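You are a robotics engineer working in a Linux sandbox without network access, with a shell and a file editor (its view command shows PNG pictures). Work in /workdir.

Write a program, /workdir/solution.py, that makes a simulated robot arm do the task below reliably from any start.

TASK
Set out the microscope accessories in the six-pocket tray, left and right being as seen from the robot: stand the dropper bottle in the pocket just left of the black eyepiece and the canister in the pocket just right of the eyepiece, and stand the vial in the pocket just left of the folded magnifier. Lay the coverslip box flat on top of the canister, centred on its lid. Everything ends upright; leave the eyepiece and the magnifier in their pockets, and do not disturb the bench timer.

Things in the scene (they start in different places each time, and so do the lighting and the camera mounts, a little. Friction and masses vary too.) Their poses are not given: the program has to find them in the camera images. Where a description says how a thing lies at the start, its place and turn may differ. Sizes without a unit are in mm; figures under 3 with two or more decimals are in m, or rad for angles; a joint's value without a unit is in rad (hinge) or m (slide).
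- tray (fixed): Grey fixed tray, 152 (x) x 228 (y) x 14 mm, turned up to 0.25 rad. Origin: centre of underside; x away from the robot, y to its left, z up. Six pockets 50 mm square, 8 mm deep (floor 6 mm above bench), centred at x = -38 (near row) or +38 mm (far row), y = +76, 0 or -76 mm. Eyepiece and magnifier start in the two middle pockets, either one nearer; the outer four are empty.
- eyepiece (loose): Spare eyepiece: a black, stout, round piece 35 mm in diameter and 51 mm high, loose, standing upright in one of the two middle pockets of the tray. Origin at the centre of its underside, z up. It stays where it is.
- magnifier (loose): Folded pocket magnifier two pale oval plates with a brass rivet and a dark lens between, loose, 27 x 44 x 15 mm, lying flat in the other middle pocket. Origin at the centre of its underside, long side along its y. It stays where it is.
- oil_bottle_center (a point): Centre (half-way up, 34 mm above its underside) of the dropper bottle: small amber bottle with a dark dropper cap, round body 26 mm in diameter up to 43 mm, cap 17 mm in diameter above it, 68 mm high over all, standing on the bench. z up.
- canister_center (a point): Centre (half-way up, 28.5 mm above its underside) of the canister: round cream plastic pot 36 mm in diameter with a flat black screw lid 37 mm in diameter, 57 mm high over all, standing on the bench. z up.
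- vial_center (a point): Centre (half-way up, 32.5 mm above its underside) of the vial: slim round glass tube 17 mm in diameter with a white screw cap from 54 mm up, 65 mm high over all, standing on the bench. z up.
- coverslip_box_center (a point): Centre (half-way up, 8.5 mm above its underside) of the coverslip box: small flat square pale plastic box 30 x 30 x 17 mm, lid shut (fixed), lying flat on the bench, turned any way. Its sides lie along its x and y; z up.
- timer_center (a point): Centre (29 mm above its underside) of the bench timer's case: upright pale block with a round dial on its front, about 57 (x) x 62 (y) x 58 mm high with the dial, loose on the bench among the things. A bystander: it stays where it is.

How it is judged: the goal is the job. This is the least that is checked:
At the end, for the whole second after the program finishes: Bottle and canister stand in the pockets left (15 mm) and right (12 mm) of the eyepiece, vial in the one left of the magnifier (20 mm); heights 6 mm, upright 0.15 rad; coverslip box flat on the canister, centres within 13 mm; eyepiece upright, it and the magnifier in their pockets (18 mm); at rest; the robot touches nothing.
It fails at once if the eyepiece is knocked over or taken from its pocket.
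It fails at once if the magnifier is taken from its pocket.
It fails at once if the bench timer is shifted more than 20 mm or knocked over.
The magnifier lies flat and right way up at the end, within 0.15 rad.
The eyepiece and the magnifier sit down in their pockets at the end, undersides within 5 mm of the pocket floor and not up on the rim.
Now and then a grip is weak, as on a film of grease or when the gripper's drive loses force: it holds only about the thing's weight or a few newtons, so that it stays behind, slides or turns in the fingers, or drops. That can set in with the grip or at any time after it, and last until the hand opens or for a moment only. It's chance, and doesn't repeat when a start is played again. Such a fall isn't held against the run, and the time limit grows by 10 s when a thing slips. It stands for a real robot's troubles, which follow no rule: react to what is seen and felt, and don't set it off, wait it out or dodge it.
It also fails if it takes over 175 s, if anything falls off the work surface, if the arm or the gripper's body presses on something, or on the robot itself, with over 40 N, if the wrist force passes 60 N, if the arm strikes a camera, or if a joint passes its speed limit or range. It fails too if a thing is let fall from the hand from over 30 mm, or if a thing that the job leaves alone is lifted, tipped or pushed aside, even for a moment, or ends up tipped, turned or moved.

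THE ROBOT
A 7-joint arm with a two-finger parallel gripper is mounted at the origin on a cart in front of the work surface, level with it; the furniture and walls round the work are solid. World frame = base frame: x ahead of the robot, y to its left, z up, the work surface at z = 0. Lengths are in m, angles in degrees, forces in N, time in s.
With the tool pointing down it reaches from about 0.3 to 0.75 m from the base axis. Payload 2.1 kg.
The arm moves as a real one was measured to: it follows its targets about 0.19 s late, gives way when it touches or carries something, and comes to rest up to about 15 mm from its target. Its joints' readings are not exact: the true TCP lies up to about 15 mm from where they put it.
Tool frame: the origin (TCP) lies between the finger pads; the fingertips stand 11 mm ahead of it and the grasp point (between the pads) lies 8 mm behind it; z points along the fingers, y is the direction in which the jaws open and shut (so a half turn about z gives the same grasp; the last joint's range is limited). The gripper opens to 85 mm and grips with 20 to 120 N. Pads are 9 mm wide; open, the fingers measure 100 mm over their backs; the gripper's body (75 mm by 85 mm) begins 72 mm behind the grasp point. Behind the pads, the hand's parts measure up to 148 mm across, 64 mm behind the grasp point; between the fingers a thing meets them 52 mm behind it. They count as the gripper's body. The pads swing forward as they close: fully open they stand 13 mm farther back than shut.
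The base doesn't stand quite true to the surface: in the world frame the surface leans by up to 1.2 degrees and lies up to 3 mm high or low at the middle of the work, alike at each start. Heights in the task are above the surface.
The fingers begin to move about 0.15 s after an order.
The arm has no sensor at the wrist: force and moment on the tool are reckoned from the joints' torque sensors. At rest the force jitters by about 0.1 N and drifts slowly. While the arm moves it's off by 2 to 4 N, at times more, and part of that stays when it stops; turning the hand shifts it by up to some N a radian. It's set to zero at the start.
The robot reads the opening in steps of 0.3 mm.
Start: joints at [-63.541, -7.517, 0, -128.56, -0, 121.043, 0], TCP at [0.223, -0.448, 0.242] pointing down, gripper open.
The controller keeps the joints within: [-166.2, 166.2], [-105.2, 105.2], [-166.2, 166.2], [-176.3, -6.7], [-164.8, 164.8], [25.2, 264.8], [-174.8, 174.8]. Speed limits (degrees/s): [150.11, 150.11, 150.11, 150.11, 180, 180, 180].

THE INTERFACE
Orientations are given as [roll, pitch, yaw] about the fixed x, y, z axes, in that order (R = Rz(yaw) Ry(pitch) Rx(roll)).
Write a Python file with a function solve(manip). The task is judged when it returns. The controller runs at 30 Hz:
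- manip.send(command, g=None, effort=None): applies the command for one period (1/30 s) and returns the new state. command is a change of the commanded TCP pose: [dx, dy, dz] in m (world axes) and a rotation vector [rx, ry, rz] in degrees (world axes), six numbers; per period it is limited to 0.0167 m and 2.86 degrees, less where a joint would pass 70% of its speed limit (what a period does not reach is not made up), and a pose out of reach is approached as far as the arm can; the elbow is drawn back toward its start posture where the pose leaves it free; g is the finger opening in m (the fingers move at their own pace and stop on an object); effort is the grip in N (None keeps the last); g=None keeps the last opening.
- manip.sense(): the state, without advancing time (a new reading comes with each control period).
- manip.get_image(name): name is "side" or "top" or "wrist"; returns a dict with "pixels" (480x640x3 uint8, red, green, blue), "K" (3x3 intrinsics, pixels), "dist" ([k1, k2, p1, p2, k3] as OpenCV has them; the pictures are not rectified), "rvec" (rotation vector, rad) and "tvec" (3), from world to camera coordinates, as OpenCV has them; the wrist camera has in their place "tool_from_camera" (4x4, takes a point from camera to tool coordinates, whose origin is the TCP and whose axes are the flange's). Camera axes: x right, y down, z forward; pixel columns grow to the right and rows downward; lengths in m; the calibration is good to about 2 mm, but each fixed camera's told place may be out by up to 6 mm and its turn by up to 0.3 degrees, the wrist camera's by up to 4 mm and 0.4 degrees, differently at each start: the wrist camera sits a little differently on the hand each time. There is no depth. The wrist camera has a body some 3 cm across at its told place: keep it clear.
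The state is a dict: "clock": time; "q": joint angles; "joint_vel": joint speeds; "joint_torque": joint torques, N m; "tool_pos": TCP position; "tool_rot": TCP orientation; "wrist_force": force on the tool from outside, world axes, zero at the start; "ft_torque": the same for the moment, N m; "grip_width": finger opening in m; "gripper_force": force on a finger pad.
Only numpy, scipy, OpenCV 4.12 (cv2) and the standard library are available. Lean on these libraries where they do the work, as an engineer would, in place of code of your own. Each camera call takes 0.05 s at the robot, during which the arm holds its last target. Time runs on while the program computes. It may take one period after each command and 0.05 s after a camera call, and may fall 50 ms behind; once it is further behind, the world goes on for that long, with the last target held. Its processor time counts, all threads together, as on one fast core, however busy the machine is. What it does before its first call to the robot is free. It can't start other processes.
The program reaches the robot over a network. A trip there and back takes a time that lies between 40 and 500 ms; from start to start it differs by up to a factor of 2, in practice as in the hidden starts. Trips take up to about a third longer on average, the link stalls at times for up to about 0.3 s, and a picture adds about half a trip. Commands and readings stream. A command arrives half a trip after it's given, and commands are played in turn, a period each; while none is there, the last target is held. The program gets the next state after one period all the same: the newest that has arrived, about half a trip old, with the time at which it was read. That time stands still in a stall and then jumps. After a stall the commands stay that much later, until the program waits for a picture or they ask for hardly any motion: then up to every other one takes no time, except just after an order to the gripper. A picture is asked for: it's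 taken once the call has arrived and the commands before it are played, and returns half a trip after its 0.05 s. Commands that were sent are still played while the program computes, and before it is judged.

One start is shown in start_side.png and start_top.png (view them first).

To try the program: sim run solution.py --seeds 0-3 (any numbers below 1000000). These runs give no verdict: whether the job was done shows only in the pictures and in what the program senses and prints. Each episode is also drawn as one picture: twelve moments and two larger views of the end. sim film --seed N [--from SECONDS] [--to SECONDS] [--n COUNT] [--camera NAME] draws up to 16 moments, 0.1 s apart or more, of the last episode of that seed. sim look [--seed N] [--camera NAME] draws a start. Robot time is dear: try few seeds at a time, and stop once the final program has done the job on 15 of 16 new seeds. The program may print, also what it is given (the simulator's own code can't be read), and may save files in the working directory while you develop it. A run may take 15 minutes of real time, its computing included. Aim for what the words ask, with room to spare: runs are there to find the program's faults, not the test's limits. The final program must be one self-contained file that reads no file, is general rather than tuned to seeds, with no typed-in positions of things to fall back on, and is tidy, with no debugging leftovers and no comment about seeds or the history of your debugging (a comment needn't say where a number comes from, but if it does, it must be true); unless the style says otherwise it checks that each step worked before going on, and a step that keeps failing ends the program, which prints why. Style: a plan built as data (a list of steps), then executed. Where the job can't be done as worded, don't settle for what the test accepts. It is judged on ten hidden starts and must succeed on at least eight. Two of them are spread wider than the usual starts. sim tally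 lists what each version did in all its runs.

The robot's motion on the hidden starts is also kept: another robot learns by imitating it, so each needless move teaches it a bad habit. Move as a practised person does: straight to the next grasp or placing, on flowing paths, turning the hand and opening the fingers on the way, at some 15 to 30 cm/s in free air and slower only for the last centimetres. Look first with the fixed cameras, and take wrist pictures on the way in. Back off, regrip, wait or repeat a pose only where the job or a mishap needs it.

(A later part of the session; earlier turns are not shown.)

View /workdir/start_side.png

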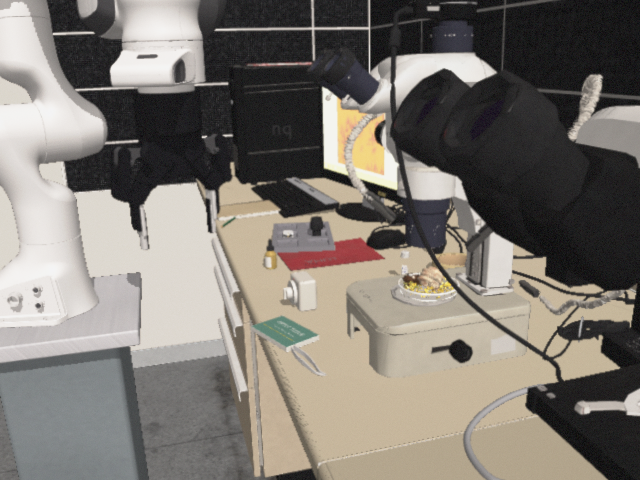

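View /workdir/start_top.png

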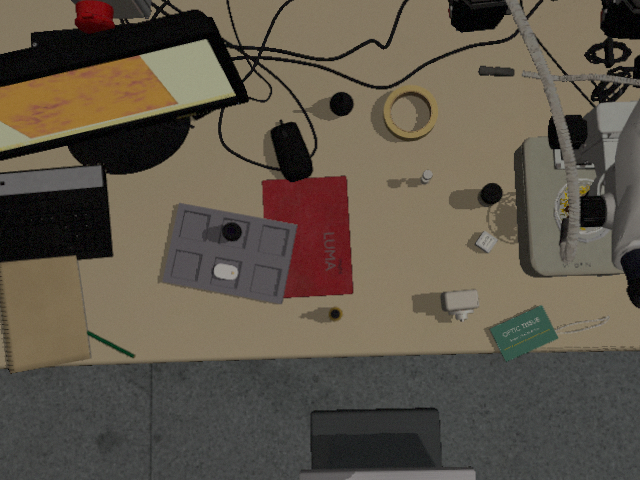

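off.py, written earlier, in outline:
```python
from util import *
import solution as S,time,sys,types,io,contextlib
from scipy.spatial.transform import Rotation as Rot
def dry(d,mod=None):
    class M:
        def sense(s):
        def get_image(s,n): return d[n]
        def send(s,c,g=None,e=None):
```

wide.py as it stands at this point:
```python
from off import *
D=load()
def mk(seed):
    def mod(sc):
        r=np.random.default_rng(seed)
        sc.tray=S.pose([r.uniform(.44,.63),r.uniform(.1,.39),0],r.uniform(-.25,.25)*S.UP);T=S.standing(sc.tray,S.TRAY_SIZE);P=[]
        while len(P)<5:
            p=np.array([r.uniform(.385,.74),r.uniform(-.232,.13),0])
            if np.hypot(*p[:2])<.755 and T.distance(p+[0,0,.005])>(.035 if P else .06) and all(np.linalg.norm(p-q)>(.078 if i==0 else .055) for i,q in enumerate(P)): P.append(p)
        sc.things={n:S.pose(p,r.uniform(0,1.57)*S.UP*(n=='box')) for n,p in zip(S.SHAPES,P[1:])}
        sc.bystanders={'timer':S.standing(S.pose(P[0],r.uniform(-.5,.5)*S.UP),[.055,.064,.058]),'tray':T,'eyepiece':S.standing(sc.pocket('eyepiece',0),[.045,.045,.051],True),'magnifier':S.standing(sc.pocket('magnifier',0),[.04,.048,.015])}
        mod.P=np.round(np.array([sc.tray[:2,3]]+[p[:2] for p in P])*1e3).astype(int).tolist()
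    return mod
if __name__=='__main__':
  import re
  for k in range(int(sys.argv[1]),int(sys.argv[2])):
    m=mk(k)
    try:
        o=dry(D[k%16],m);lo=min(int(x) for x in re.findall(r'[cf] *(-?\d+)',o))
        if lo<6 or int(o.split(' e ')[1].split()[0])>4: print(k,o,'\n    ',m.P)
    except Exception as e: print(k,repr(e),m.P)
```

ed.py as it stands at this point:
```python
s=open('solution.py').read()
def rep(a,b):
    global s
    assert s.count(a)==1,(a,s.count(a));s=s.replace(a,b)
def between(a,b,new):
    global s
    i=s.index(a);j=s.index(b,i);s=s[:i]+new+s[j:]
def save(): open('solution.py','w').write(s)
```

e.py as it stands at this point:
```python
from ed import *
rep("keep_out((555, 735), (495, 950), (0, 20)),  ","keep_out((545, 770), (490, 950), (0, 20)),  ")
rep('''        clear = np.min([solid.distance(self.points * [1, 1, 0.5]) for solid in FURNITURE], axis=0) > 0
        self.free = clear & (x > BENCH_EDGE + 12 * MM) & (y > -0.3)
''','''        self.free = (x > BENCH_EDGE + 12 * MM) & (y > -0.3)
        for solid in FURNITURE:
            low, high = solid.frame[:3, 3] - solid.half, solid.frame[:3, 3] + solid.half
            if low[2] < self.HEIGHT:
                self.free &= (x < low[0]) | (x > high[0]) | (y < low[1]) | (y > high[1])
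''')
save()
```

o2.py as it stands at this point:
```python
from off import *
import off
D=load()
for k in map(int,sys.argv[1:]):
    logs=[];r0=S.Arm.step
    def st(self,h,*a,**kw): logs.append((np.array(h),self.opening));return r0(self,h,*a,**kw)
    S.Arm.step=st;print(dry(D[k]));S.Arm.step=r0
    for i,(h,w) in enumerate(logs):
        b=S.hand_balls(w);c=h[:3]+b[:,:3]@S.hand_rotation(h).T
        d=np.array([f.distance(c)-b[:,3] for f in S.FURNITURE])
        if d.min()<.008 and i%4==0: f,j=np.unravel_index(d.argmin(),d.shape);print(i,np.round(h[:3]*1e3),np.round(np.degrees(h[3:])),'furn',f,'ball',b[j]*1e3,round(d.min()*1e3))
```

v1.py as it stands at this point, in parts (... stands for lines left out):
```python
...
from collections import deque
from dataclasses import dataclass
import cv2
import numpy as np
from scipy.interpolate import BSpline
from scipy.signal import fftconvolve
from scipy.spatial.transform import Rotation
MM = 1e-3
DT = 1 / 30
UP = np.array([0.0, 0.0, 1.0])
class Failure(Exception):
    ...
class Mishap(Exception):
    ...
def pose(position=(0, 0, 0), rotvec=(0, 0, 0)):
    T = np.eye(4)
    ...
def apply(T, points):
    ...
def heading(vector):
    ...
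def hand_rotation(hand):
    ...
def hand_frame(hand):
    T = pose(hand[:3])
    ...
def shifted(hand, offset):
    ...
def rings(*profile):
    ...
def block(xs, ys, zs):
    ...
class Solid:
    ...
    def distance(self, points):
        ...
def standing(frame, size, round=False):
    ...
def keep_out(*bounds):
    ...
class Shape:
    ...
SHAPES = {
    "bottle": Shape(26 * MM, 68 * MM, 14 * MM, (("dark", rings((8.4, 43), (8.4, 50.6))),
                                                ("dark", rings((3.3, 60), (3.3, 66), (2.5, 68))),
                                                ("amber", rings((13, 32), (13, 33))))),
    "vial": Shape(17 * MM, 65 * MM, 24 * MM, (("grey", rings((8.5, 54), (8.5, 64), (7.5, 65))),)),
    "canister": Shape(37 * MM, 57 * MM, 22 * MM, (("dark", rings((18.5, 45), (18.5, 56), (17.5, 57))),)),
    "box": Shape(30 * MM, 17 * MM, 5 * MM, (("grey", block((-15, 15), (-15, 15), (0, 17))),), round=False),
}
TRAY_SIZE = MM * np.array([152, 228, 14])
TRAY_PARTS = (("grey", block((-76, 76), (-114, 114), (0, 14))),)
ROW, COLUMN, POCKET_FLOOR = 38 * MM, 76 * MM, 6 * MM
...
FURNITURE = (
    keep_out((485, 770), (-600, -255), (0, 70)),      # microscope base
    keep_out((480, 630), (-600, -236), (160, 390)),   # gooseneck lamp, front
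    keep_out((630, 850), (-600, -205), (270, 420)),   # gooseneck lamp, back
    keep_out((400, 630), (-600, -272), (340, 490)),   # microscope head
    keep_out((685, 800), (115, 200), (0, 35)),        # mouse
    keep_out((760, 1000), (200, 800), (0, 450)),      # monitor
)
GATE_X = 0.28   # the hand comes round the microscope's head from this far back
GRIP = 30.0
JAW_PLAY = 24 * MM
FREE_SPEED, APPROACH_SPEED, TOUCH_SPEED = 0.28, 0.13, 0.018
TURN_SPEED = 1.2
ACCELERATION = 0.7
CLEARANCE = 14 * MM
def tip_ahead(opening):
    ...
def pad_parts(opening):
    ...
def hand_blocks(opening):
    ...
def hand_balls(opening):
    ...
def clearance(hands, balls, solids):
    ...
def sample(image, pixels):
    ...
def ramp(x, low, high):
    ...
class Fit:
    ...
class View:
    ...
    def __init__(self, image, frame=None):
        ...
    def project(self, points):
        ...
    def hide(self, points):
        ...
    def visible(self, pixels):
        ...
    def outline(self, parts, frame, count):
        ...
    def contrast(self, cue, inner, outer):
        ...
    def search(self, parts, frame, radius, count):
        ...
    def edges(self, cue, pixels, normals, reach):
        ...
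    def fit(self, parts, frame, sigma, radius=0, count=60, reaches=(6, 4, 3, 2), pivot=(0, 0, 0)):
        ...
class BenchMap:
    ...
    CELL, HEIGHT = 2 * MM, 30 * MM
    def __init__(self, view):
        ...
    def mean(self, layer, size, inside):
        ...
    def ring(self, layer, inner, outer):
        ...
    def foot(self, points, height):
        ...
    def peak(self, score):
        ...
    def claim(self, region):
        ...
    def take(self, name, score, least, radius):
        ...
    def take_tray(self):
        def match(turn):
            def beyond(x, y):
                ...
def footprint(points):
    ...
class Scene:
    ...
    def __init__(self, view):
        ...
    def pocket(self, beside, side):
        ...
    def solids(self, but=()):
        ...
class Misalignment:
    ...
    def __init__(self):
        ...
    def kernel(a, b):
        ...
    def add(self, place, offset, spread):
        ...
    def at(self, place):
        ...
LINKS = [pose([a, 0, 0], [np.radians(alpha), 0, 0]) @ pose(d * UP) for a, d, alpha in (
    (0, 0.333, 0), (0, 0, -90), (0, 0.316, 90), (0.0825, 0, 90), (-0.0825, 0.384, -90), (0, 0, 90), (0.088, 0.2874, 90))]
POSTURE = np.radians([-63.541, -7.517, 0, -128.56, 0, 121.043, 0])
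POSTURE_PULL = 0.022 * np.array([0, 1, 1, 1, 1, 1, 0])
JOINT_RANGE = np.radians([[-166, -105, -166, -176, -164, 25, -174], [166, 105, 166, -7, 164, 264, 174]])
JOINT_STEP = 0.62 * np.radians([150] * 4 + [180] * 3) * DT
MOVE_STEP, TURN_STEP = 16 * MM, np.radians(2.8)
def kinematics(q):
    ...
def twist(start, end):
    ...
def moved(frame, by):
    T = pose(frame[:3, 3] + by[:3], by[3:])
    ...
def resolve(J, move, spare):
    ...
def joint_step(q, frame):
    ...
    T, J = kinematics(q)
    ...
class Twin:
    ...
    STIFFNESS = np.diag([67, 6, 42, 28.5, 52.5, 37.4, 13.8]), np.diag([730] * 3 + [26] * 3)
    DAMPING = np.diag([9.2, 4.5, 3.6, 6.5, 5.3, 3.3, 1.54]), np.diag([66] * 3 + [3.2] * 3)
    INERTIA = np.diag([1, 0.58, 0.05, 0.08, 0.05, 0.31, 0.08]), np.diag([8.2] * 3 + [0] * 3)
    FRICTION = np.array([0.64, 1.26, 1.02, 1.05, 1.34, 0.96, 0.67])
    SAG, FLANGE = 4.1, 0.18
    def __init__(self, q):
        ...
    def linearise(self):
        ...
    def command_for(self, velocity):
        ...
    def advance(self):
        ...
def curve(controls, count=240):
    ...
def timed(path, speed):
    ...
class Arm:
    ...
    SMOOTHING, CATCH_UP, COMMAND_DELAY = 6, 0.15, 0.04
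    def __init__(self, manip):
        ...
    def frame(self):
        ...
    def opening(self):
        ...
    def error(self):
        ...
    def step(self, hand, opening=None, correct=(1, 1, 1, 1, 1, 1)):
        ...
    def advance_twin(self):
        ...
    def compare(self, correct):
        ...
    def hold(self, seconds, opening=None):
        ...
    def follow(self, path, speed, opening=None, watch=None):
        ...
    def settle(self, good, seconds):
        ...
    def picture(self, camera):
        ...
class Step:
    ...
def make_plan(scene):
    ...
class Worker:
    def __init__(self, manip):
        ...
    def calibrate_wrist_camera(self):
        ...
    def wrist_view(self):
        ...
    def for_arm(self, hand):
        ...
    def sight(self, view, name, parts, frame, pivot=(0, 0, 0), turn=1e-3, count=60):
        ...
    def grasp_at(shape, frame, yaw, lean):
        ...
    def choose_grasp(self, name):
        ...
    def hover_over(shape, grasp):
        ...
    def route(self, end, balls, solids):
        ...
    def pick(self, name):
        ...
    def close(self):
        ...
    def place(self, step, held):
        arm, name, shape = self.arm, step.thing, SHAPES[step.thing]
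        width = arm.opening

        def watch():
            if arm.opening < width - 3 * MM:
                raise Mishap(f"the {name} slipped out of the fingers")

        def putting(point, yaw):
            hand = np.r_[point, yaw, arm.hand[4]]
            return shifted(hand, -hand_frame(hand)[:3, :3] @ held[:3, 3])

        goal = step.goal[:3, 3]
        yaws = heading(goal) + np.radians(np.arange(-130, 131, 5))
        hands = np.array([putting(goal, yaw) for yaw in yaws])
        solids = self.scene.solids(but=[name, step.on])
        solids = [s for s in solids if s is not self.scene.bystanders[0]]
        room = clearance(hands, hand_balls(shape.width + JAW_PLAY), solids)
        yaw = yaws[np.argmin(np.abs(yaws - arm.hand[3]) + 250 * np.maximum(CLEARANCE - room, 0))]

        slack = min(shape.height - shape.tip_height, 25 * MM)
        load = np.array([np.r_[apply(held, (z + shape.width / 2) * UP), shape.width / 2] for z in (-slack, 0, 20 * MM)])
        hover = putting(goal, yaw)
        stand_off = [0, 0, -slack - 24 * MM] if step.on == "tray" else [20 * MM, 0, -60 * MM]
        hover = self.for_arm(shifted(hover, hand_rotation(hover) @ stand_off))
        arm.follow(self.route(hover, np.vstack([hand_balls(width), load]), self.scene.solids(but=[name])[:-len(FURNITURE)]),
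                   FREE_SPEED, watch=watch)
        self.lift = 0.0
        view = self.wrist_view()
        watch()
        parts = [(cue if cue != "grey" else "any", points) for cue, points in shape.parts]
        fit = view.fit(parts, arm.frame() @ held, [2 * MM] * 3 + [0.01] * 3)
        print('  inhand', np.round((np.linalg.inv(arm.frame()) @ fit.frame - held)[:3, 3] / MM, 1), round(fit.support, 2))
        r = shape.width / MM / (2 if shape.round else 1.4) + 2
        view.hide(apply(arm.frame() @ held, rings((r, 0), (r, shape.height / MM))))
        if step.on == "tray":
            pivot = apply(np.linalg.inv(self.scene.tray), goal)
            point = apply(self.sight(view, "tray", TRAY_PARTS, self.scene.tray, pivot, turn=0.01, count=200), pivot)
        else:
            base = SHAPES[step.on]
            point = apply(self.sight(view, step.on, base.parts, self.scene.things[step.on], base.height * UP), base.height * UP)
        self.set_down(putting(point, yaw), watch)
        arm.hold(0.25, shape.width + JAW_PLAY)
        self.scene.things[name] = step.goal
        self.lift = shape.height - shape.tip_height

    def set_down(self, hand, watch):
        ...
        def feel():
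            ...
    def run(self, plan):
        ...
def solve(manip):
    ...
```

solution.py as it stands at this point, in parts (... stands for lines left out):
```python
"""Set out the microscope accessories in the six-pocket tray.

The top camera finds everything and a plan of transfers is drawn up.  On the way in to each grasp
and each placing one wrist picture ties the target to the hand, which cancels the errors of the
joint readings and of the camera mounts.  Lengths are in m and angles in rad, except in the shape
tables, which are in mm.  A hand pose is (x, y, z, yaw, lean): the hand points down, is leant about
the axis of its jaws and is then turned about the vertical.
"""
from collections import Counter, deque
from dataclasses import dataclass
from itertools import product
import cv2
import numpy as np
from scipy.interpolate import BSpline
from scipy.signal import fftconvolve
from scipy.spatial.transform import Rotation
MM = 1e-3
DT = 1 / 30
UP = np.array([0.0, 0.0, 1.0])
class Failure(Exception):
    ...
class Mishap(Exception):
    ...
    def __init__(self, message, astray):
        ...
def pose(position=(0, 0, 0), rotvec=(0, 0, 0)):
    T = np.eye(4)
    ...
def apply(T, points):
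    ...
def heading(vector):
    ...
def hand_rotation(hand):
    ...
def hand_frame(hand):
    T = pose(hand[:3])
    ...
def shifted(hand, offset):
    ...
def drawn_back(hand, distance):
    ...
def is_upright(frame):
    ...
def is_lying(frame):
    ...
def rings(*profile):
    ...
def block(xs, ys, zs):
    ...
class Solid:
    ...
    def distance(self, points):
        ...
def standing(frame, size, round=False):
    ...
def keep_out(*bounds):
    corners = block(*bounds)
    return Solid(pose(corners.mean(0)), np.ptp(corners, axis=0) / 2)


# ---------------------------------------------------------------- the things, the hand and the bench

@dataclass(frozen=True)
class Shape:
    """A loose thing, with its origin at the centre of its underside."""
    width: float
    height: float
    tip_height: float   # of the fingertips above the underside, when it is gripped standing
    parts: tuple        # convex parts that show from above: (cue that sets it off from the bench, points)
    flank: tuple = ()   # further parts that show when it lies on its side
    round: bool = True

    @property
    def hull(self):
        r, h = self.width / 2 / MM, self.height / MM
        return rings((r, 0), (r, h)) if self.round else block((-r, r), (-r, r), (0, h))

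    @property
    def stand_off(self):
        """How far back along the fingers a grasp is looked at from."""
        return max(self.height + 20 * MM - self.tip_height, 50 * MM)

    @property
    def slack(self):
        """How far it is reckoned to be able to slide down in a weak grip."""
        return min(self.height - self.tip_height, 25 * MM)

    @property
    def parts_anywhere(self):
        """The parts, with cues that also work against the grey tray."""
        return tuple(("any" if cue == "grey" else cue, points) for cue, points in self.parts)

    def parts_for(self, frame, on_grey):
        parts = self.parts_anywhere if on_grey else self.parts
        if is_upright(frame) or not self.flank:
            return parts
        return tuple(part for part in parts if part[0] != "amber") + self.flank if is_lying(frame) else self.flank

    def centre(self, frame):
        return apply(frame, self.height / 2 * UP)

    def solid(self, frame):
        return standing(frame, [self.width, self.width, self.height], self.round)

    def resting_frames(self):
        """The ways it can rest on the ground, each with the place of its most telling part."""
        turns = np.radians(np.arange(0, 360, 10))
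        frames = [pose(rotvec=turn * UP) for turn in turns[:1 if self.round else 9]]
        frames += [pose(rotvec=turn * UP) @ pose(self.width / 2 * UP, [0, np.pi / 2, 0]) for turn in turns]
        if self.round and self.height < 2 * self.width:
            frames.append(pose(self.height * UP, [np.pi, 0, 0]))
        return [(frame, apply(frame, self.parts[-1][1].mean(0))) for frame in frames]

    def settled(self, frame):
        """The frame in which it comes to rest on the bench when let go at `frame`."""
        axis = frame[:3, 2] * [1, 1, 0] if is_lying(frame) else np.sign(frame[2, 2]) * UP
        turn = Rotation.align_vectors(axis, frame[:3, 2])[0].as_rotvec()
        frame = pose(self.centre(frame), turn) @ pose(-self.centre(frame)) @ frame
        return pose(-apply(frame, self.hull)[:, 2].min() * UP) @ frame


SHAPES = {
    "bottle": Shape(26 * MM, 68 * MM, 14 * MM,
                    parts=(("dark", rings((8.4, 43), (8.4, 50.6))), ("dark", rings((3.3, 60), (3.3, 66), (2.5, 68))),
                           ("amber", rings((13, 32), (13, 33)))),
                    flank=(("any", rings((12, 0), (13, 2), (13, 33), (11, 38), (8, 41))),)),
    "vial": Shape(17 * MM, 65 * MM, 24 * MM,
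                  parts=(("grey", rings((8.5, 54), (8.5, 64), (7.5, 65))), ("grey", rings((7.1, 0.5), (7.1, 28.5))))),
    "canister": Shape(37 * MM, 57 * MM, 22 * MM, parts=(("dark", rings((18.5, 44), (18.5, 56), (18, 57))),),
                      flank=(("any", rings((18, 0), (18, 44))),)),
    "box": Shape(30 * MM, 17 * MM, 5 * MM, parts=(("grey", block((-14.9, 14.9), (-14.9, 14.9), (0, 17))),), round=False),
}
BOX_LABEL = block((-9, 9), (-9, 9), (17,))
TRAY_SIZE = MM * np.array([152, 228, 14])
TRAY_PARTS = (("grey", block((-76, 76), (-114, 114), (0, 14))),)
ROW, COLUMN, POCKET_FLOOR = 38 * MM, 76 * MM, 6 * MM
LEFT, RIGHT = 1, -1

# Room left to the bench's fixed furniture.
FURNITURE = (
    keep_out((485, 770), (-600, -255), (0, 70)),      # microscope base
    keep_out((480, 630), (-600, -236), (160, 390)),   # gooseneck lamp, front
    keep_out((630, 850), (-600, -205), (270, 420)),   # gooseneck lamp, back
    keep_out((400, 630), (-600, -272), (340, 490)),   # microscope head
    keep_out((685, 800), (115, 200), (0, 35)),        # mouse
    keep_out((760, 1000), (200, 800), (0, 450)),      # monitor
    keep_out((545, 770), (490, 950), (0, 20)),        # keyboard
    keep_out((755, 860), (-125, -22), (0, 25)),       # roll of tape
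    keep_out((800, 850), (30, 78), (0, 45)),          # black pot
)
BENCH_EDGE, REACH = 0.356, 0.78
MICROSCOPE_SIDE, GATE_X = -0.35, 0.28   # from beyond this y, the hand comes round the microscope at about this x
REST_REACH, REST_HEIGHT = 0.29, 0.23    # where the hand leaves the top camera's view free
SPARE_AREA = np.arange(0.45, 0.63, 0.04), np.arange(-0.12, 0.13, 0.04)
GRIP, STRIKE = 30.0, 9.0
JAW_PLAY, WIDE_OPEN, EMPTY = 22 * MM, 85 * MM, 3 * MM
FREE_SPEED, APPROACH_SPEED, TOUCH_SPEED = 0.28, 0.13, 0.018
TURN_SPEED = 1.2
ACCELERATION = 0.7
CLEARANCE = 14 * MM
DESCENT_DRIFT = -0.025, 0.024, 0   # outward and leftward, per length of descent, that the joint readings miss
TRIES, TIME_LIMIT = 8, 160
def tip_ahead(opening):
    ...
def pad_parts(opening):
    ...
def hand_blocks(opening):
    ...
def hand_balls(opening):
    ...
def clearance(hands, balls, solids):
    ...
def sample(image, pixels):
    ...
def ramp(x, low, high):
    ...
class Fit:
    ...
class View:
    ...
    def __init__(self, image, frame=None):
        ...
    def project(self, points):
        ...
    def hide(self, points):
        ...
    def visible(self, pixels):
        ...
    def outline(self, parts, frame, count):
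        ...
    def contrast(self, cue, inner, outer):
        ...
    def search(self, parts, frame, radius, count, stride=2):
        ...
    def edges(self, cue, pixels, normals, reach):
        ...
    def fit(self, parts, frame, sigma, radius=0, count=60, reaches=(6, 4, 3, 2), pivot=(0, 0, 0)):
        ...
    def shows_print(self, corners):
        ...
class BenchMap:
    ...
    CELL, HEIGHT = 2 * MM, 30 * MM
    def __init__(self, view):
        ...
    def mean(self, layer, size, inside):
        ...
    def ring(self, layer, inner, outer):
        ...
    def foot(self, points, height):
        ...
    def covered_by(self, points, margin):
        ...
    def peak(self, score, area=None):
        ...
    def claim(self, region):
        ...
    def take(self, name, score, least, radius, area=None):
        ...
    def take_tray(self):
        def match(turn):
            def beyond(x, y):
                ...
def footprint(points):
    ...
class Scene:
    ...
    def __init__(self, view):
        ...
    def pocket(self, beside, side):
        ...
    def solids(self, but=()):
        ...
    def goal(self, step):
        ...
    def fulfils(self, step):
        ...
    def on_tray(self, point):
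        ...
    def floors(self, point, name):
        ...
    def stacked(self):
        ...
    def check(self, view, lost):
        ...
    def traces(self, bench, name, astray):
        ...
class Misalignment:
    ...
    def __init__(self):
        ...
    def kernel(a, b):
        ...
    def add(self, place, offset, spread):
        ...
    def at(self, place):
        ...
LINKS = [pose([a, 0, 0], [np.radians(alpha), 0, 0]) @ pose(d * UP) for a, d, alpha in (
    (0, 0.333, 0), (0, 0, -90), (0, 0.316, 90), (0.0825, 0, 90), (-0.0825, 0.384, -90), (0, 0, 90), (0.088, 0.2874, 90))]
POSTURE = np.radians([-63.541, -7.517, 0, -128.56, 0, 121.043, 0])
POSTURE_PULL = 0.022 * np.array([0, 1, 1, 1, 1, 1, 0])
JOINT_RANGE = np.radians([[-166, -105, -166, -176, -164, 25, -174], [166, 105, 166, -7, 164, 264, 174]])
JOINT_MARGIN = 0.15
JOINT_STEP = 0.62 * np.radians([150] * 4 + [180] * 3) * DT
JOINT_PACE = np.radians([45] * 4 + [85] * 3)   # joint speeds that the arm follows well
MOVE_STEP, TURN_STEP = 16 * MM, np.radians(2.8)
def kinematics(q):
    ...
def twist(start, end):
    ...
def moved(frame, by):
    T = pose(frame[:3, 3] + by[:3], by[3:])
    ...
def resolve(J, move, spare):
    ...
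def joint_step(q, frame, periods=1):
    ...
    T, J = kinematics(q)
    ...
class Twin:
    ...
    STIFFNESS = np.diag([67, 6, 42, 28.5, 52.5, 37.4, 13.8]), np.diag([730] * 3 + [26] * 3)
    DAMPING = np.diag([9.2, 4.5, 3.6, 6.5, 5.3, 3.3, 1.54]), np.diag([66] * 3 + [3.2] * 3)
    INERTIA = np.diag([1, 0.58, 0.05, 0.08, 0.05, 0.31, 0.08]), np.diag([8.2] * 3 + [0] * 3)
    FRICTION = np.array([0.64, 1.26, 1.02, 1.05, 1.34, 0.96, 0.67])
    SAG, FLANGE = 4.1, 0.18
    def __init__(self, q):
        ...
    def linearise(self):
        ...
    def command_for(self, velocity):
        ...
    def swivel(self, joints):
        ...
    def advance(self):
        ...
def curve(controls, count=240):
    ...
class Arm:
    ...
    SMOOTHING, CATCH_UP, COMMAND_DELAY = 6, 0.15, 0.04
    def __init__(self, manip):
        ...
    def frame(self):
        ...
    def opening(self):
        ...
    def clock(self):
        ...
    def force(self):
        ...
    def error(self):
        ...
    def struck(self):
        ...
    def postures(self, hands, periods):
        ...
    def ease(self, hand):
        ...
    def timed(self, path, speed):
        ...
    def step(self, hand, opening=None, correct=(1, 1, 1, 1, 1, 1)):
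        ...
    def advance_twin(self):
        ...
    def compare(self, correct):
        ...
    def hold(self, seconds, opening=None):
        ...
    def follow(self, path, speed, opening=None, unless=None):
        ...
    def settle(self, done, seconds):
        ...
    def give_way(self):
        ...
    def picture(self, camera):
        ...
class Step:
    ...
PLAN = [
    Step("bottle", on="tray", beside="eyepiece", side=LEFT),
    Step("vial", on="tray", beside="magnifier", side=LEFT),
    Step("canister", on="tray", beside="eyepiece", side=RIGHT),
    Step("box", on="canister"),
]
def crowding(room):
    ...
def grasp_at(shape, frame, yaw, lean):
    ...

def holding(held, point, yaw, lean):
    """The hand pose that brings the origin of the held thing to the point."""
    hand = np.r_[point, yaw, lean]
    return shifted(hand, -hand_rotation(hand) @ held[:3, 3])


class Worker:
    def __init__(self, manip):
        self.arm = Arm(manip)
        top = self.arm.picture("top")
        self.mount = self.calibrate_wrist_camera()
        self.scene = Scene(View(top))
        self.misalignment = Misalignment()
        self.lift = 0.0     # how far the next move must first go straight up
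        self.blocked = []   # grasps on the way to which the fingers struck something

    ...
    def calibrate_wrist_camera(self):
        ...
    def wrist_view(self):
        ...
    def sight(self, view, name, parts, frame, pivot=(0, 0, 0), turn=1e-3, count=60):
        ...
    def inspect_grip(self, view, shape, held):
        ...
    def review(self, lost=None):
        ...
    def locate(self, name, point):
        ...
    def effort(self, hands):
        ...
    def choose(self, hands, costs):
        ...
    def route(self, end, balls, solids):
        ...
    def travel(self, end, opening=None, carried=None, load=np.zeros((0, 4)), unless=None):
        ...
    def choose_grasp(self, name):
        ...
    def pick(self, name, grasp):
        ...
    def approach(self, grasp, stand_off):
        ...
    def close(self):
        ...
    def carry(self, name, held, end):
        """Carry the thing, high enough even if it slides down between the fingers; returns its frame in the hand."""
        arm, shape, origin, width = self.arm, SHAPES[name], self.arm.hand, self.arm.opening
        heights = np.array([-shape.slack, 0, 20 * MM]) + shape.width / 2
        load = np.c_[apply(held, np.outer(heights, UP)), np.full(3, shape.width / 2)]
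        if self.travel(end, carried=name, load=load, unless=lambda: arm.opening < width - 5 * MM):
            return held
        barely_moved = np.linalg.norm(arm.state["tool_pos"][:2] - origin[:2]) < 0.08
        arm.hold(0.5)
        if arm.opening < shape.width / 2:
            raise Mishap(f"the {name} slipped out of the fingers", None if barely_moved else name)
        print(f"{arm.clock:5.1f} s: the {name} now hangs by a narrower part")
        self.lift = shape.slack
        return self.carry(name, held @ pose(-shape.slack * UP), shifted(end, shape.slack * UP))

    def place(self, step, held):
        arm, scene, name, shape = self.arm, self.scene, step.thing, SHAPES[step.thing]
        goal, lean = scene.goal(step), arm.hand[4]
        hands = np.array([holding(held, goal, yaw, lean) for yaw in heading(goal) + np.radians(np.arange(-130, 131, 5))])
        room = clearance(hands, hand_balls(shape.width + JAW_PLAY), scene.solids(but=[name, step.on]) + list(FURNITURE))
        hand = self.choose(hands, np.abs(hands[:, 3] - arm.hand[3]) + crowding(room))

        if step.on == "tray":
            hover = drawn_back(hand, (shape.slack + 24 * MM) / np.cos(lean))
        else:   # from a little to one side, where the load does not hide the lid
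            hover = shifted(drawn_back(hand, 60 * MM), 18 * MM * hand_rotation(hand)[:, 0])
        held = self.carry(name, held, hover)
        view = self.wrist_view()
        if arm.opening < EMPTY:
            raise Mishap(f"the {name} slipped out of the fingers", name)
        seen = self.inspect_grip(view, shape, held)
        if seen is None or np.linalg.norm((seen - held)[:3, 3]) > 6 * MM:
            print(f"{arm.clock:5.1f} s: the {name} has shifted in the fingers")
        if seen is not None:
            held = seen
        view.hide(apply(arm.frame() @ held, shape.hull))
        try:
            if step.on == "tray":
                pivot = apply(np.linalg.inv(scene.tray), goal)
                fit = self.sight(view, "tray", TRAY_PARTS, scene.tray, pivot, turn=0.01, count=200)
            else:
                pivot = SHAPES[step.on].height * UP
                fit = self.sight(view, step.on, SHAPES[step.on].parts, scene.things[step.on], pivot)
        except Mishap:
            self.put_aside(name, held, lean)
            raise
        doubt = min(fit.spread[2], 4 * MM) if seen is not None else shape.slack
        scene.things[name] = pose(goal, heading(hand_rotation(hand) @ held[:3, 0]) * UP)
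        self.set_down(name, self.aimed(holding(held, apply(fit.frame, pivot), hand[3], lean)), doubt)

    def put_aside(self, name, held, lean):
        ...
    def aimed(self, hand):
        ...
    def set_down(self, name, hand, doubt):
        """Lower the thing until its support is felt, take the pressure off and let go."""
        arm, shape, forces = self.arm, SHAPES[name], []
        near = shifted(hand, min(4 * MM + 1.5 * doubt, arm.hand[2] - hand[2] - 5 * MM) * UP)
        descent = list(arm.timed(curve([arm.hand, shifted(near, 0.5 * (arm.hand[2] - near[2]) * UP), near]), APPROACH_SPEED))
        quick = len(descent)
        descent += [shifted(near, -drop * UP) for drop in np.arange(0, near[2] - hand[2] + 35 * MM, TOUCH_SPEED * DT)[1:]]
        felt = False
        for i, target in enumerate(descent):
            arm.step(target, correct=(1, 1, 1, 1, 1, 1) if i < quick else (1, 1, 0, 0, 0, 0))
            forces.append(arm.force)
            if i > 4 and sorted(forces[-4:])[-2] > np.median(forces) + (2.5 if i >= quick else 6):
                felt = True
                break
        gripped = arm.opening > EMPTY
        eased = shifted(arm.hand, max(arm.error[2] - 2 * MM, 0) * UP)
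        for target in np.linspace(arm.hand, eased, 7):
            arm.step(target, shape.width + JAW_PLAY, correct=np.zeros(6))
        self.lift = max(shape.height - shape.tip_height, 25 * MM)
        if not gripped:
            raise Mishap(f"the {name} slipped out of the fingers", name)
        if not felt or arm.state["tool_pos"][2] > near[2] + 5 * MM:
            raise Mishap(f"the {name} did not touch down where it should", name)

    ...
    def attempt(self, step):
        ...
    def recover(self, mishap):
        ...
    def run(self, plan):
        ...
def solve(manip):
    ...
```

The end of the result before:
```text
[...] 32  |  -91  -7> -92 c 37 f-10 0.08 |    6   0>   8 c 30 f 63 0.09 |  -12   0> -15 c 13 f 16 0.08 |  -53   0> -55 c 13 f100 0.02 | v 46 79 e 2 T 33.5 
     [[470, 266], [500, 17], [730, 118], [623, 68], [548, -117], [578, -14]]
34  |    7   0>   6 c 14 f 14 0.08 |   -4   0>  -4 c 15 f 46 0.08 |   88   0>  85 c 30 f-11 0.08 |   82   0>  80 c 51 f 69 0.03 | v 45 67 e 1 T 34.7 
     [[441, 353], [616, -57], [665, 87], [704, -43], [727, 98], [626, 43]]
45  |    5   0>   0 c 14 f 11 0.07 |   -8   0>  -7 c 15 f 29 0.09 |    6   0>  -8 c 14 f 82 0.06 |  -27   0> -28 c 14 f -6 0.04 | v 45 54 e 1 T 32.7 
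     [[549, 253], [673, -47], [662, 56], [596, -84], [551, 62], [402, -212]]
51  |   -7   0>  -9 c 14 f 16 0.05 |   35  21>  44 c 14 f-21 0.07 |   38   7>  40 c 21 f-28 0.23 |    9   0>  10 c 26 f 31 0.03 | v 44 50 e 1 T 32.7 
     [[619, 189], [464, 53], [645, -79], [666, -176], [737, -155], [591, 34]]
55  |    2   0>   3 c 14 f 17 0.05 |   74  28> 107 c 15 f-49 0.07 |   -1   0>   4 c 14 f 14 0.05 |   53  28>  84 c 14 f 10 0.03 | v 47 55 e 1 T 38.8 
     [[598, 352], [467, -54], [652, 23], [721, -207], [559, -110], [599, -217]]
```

```bash
cd /workdir && sed -e 's/from off import \*/from wide import */' -e 's/dry(D\[k\])/dry(D[k%16],mk(k))/' -e 's/d.min()<.008 and i%4==0/d.min()<.0 and i%6==0/' o2.py > o3.py; python3 o3.py 13 15 51 55 45 28 | cut -c1-150
```

```text
 |   -1   0>  -1 c 15 f  7 0.05 |   14   0>  12 c 15 f 30 0.05 |   30   0>  -7 c 14 f 18 0.07 |   47  21>  88 c 14 f-21 0.04 | v 45 53 e 1 T 37.0
972 [ 678. -195.   81.] [47. 21.] furn 2 ball [ -66.   -6. -160.   22.] -3
1008 [667.  79. 132.] [73. 21.] furn 5 ball [  48.   48. -205.   38.] -12
1014 [664. 131. 132.] [77. 21.] furn 5 ball [  48.   48. -205.   38.] -15
1020 [662. 185. 132.] [81. 21.] furn 5 ball [  48.   48. -205.   38.] -5
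 |   -7   0> -12 c 14 f 15 0.09 |    4   0>   4 c 15 f  1 0.07 |   -3   0>   7 c 14 f 33 0.09 |   48  14>  47 c 14 f-22 0.12 | v 46 51 e 2 T 34.6
828 [ 710. -172.   89.] [47. 14.] furn 2 ball [ -66.   -6. -160.   22.] -2
834 [ 722. -200.   80.] [48. 14.] furn 2 ball [   0.    0. -215.   50.] -7
840 [ 727. -214.   68.] [48. 14.] furn 2 ball [   0.    0. -215.   50.] -20
846 [ 728. -216.   65.] [48. 14.] furn 2 ball [   0.    0. -215.   50.] -22
852 [ 728. -216.   65.] [48. 14.] furn 2 ball [   0.    0. -215.   50.] -22
858 [ 728. -216.   65.] [48. 14.] furn 2 ball [   0.    0. -215.   50.] -22
864 [ 728. -216.   65.] [48. 14.] furn 2 ball [   0.    0. -215.   50.] -22
870 [ 726. -216.   56.] [48. 14.] furn 2 ball [   0.    0. -215.   50.] -22
876 [ 722. -220.   32.] [48. 14.] furn 2 ball [   0.    0. -275.   50.] -16
882 [ 719. -223.   16.] [48. 14.] furn 2 ball [   0.    0. -275.   50.] -19
888 [ 719. -223.   16.] [48. 14.] furn 2 ball [   0.    0. -275.   50.] -19
894 [ 719. -223.   16.] [48. 14.] furn 2 ball [   0.    0. -275.   50.] -19
900 [ 718. -216.   27.] [48. 14.] furn 2 ball [   0.    0. -275.   50.] -12
 |   -7   0>  -9 c 14 f 16 0.08 |   35  21>  44 c 14 f-21 0.09 |   38   7>  40 c 21 f-28 0.15 |    9   0>  10 c 26 f 31 0.02 | v 44 50 e 1 T 32.7
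450 [631. 118.  95.] [42. 21.] furn 5 ball [   0.    0. -330.   50.] -9
456 [622. 173.  95.] [43. 21.] furn 5 ball [  48.   48. -205.   38.] -19
462 [612. 227.  95.] [44. 21.] furn 5 ball [  48.   48. -205.   38.] -8
468 [605. 267.  95.] [44. 21.] furn 5 ball [  48.   48. -205.   38.] -1
558 [615. 247. 102.] [44. 20.] furn 5 ball [  48.   48. -205.   38.] -8
564 [631. 196. 103.] [43. 17.] furn 5 ball [  48.   48. -205.   38.] -21
570 [648. 143. 103.] [42. 16.] furn 5 ball [  48.   48. -205.   38.] -13
 |    2   0>   3 c 14 f 17 0.06 |   74  28> 107 c 15 f-49 0.11 |   -1   0>   4 c 14 f 14 0.06 |   53  28>  84 c 14 f 10 0.02 | v 47 55 e 1 T 38.8
312 [657. 334. 180.] [13.  4.] furn 5 ball [  48.   48. -205.   38.] -6
318 [663. 290. 180.] [21.  7.] furn 5 ball [  48.   48. -205.   38.] -26
324 [669. 243. 180.] [27. 10.] furn 5 ball [  48.   48. -205.   38.] -42
330 [676. 196. 180.] [34. 12.] furn 5 ball [  48.   48. -205.   38.] -44
336 [682. 147. 180.] [40. 15.] furn 5 ball [   0.    0. -275.   50.] -24
342 [689.  99. 180.] [46. 17.] furn 5 ball [   0.    0. -275.   50.] -4
 |    5   0>   0 c 14 f 11 0.08 |   -8   0>  -7 c 15 f 29 0.08 |    6   0>  -8 c 14 f 82 0.08 |  -27   0> -28 c 14 f -6 0.05 | v 45 54 e 1 T 32.7
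786 [ 423. -169.   89.] [-26.   0.] furn 1 ball [  48.   48. -205.   38.] -2
864 [ 429. -161.   89.] [-27.   0.] furn 1 ball [  48.   48. -205.   38.] -6
 |   10   0>  10 c 14 f 13 0.08 |   -3   0>  -2 c 14 f  5 0.07 |   10   0>  -6 c 13 f 16 0.08 |   16   0>  14 c 14 f -5 0.02 | v 45 53 e 1 T 34.0
942 [669. 235. 142.] [14.  0.] furn 5 ball [  48.   48. -205.   38.] -5
948 [667. 277. 142.] [14.  0.] furn 5 ball [  48.   48. -205.   38.] -3
954 [667. 291. 142.] [14.  0.] furn 5 ball [  48.   48. -205.   38.] -3
960 [667. 291. 142.] [14.  0.] furn 5 ball [  48.   48. -205.   38.] -3
966 [667. 291. 142.] [14.  0.] furn 5 ball [  48.   48. -205.   38.] -3
972 [667. 291. 142.] [14.  0.] furn 5 ball [  48.   48. -205.   38.] -3
978 [666. 290. 139.] [14.  0.] furn 5 ball [  48.   48. -205.   38.] -2
```

```bash
cd /workdir && cat > e.py <<'E'
from ed import *
rep("keep_out((760, 1000), (200, 800), (0, 450)),","keep_out((780, 1000), (225, 800), (0, 450)),")
rep("if arm.opening < shape.width / 2:","if arm.opening < EMPTY:")
rep("        self.lift = max(shape.height - shape.tip_height, 25 * MM)\n",
    '''        too_low = hand[2] - arm.state["tool_pos"][2]
        self.lift = max(shape.height - shape.tip_height + max(too_low, 0), 25 * MM)
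''')
rep('''if not felt or arm.state["tool_pos"][2] > near[2] + 5 * MM:''','''if not felt or hand[2] - too_low > near[2] + 5 * MM:''')
rep("hand[2] - too_low > near[2] + 5 * MM",'arm.state["tool_pos"][2] > near[2] + 5 * MM')
save()
E
python3 e.py; awk 'length>120{print FILENAME":"FNR": "$0}' solution.py; python3 -m pyflakes solution.py 2>&1 | head; python3 - <<'E'
import re,ast
s=open('solution.py').read();t=ast.parse(s)
names=[n.name for n in ast.walk(t) if isinstance(n,(ast.FunctionDef,ast.ClassDef))]+[x.id for n in t.body if isinstance(n,ast.Assign) for tg in n.targets for x in ast.walk(tg) if isinstance(x,ast.Name)]
print([n for n in names if len(re.findall(r'\b%s\b'%n,s))<2])
E
```

```text
solution.py:188:     "box": Shape(30 * MM, 17 * MM, 5 * MM, parts=(("grey", block((-14.9, 14.9), (-14.9, 14.9), (0, 17))),), round=False),
solution.py:580:                 beside = [point for score, point in traces if score > 0.3 and np.linalg.norm(point - frame[:3, 3]) < 0.06]
solution.py:637:     (0, 0.333, 0), (0, 0, -90), (0, 0.316, 90), (0.0825, 0, 90), (-0.0825, 0.384, -90), (0, 0, 90), (0.088, 0.2874, 90))]
solution.py:972:             fits.append(view.fit(shape.parts_anywhere, expected @ pose(-slide * UP), [3 * MM] * 3 + [0.01] * 3, radius=14))
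solution.py:1103:                 options += [(yaw, sign * lean, sign * (lean - np.pi / 2)) for sign in signs for lean in np.radians([35, 45])]
solution.py:1180:         hands = np.array([holding(held, goal, yaw, lean) for yaw in heading(goal) + np.radians(np.arange(-130, 131, 5))])
solution.py:1230:         hand = self.choose(hands, self.effort(hands) + 5 * np.linalg.norm((hands - arm.hand)[:, :2], axis=1) + crowding(room))
solution.py:1243:         descent = list(arm.timed(curve([arm.hand, shifted(near, 0.5 * (arm.hand[2] - near[2]) * UP), near]), APPROACH_SPEED))
solution.py:1245:         descent += [shifted(near, -drop * UP) for drop in np.arange(0, near[2] - hand[2] + 35 * MM, TOUCH_SPEED * DT)[1:]]
[]
```

```bash
cd /workdir && cat > e.py <<'E'
from ed import *
rep('''5 * MM, parts=(("grey", block((-14.9, 14.9), (-14.9, 14.9), (0, 17))),), round=False),''','''5 * MM, round=False,
                 parts=(("grey", block((-14.9, 14.9), (-14.9, 14.9), (0, 17))),)),''')
rep('''                beside = [point for score, point in traces if score > 0.3 and np.linalg.norm(point - frame[:3, 3]) < 0.06]
                leads.update({name: beside} if beside else {})
''','''                beside = [at for score, at in traces if score > 0.3 and np.linalg.norm(at - frame[:3, 3]) < 60 * MM]
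                if beside:
                    leads[name] = beside
''')
rep("(0.0825, 0, 90), (-0.0825,","(0.0825, 0, 90),\n    (-0.0825,")
rep('''            fits.append(view.fit(shape.parts_anywhere, expected @ pose(-slide * UP), [3 * MM] * 3 + [0.01] * 3, radius=14))
''','''            guess = expected @ pose(-slide * UP)
            fits.append(view.fit(shape.parts_anywhere, guess, [3 * MM] * 3 + [0.01] * 3, radius=14))
''')
rep('''sign * (lean - np.pi / 2)) for sign in signs for lean in np.radians([35, 45])]''','''sign * (lean - np.pi / 2))
                            for sign, lean in product(signs, np.radians([35, 45]))]''')
rep('''        hands = np.array([holding(held, goal, yaw, lean) for yaw in heading(goal) + np.radians(np.arange(-130, 131, 5))])
        room = clearance(hands, hand_balls(shape.width + JAW_PLAY), scene.solids(but=[name, step.on]) + list(FURNITURE))
''','''        yaws = heading(goal) + np.radians(np.arange(-130, 131, 5))
        hands = np.array([holding(held, goal, yaw, lean) for yaw in yaws])
        solids = scene.solids(but=[name, step.on]) + list(FURNITURE)
        room = clearance(hands, hand_balls(shape.width + JAW_PLAY), solids)
''')
rep('''        hand = self.choose(hands, self.effort(hands) + 5 * np.linalg.norm((hands - arm.hand)[:, :2], axis=1) + crowding(room))
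''','''        distances = np.linalg.norm((hands - arm.hand)[:, :2], axis=1)
        hand = self.choose(hands, self.effort(hands) + 5 * distances + crowding(room))
''')
rep('''        descent = list(arm.timed(curve([arm.hand, shifted(near, 0.5 * (arm.hand[2] - near[2]) * UP), near]), APPROACH_SPEED))
''','''        above = shifted(near, 0.5 * (arm.hand[2] - near[2]) * UP)
        descent = list(arm.timed(curve([arm.hand, above, near]), APPROACH_SPEED))
''')
rep('''        descent += [shifted(near, -drop * UP) for drop in np.arange(0, near[2] - hand[2] + 35 * MM, TOUCH_SPEED * DT)[1:]]
''','''        drops = np.arange(0, near[2] - hand[2] + 35 * MM, TOUCH_SPEED * DT)[1:]
        descent += [shifted(near, -drop * UP) for drop in drops]
''')
rep('''class Worker:
    def __init__''','''class Worker:
    """Carries out the plan's steps, checks each one and mends what has gone wrong."""

    def __init__''')
rep('''The top camera finds everything and a plan of transfers is drawn up.  On the way in to each grasp
and each placing one wrist picture ties the target to the hand, which cancels the errors of the
joint readings and of the camera mounts.  Lengths''','''The top camera finds everything, and the steps of PLAN are carried out in turn.  On the way in to each
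grasp and each placing one wrist picture ties the target to the hand, which cancels most of the errors of
the joint readings and of the camera mounts.  Lengths''')
save()
E
python3 e.py; awk 'length>120' solution.py; head -9 solution.py; cp solution.py v3.py; sim run solution.py --seeds 100-103
```

```text
"""Set out the microscope accessories in the six-pocket tray.

The top camera finds everything, and the steps of PLAN are carried out in turn.  On the way in to each
grasp and each placing one wrist picture ties the target to the hand, which cancels most of the errors of
the joint readings and of the camera mounts.  Lengths are in m and angles in rad, except in the shape
tables, which are in mm.  A hand pose is (x, y, z, yaw, lean): the hand points down, is leant about
the axis of its jaws and is then turned about the vertical.
"""
from collections import Counter, deque
seed 100: ran (52.79 s, 2.83 s of it while the program computed)
  peaks (forces smoothed over 0.04 s; joint_speed as a share of its limit): {'wrist_N': 51.32, 'joint_speed': 0.47}
  printed:
     13.5 s: placed the bottle
     24.0 s: placed the vial
     34.6 s: placed the canister
     43.3 s: placed the box
     49.5 s: found the bottle fallen over
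    Stopped: the vial is nowhere to be found.
seed 101: ran (53.48 s, 2.56 s of it while the program computed)
  peaks (forces smoothed over 0.04 s; joint_speed as a share of its limit): {'wrist_N': 6.61, 'joint_speed': 0.32}
  printed:
     10.9 s: placed the bottle
     20.2 s: placed the vial
     25.9 s: the canister slipped out of the fingers
     27.4 s: the wrist camera does not see the canister
     33.6 s: found the canister upright
     41.1 s: placed the canister
     49.5 s: placed the box
    Done: the top camera shows everything in its place.
seed 102: ran (53.01 s, 2.23 s of it while the program computed)
  peaks (forces smoothed over 0.04 s; joint_speed as a share of its limit): {'wrist_N': 10.17, 'joint_speed': 0.32}
  printed:
     11.5 s: placed the bottle
     20.8 s: placed the vial
     31.1 s: placed the canister
     43.1 s: the wrist camera does not see the canister
    Stopped: the canister is nowhere to be found.
seed 103: ran (45.0 s, 2.32 s of it while the program computed)
  peaks (forces smoothed over 0.04 s; joint_speed as a share of its limit): {'wrist_N': 7.81, 'joint_speed': 0.31}
  printed:
     11.1 s: placed the bottle
     21.5 s: placed the vial
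     31.3 s: placed the canister
     40.2 s: placed the box
    Done: the top camera shows everything in its place.
seed 100 drawn, picture: /workdir/pics/film_59_100.png
seed 101 drawn, picture: /workdir/pics/film_59_101.png
seed 102 drawn, picture: /workdir/pics/film_59_102.png
seed 103 drawn, picture: /workdir/pics/film_59_103.png
4 run
```

View /workdir/pics/film_59_100.png

View /workdir/pics/film_59_102.png

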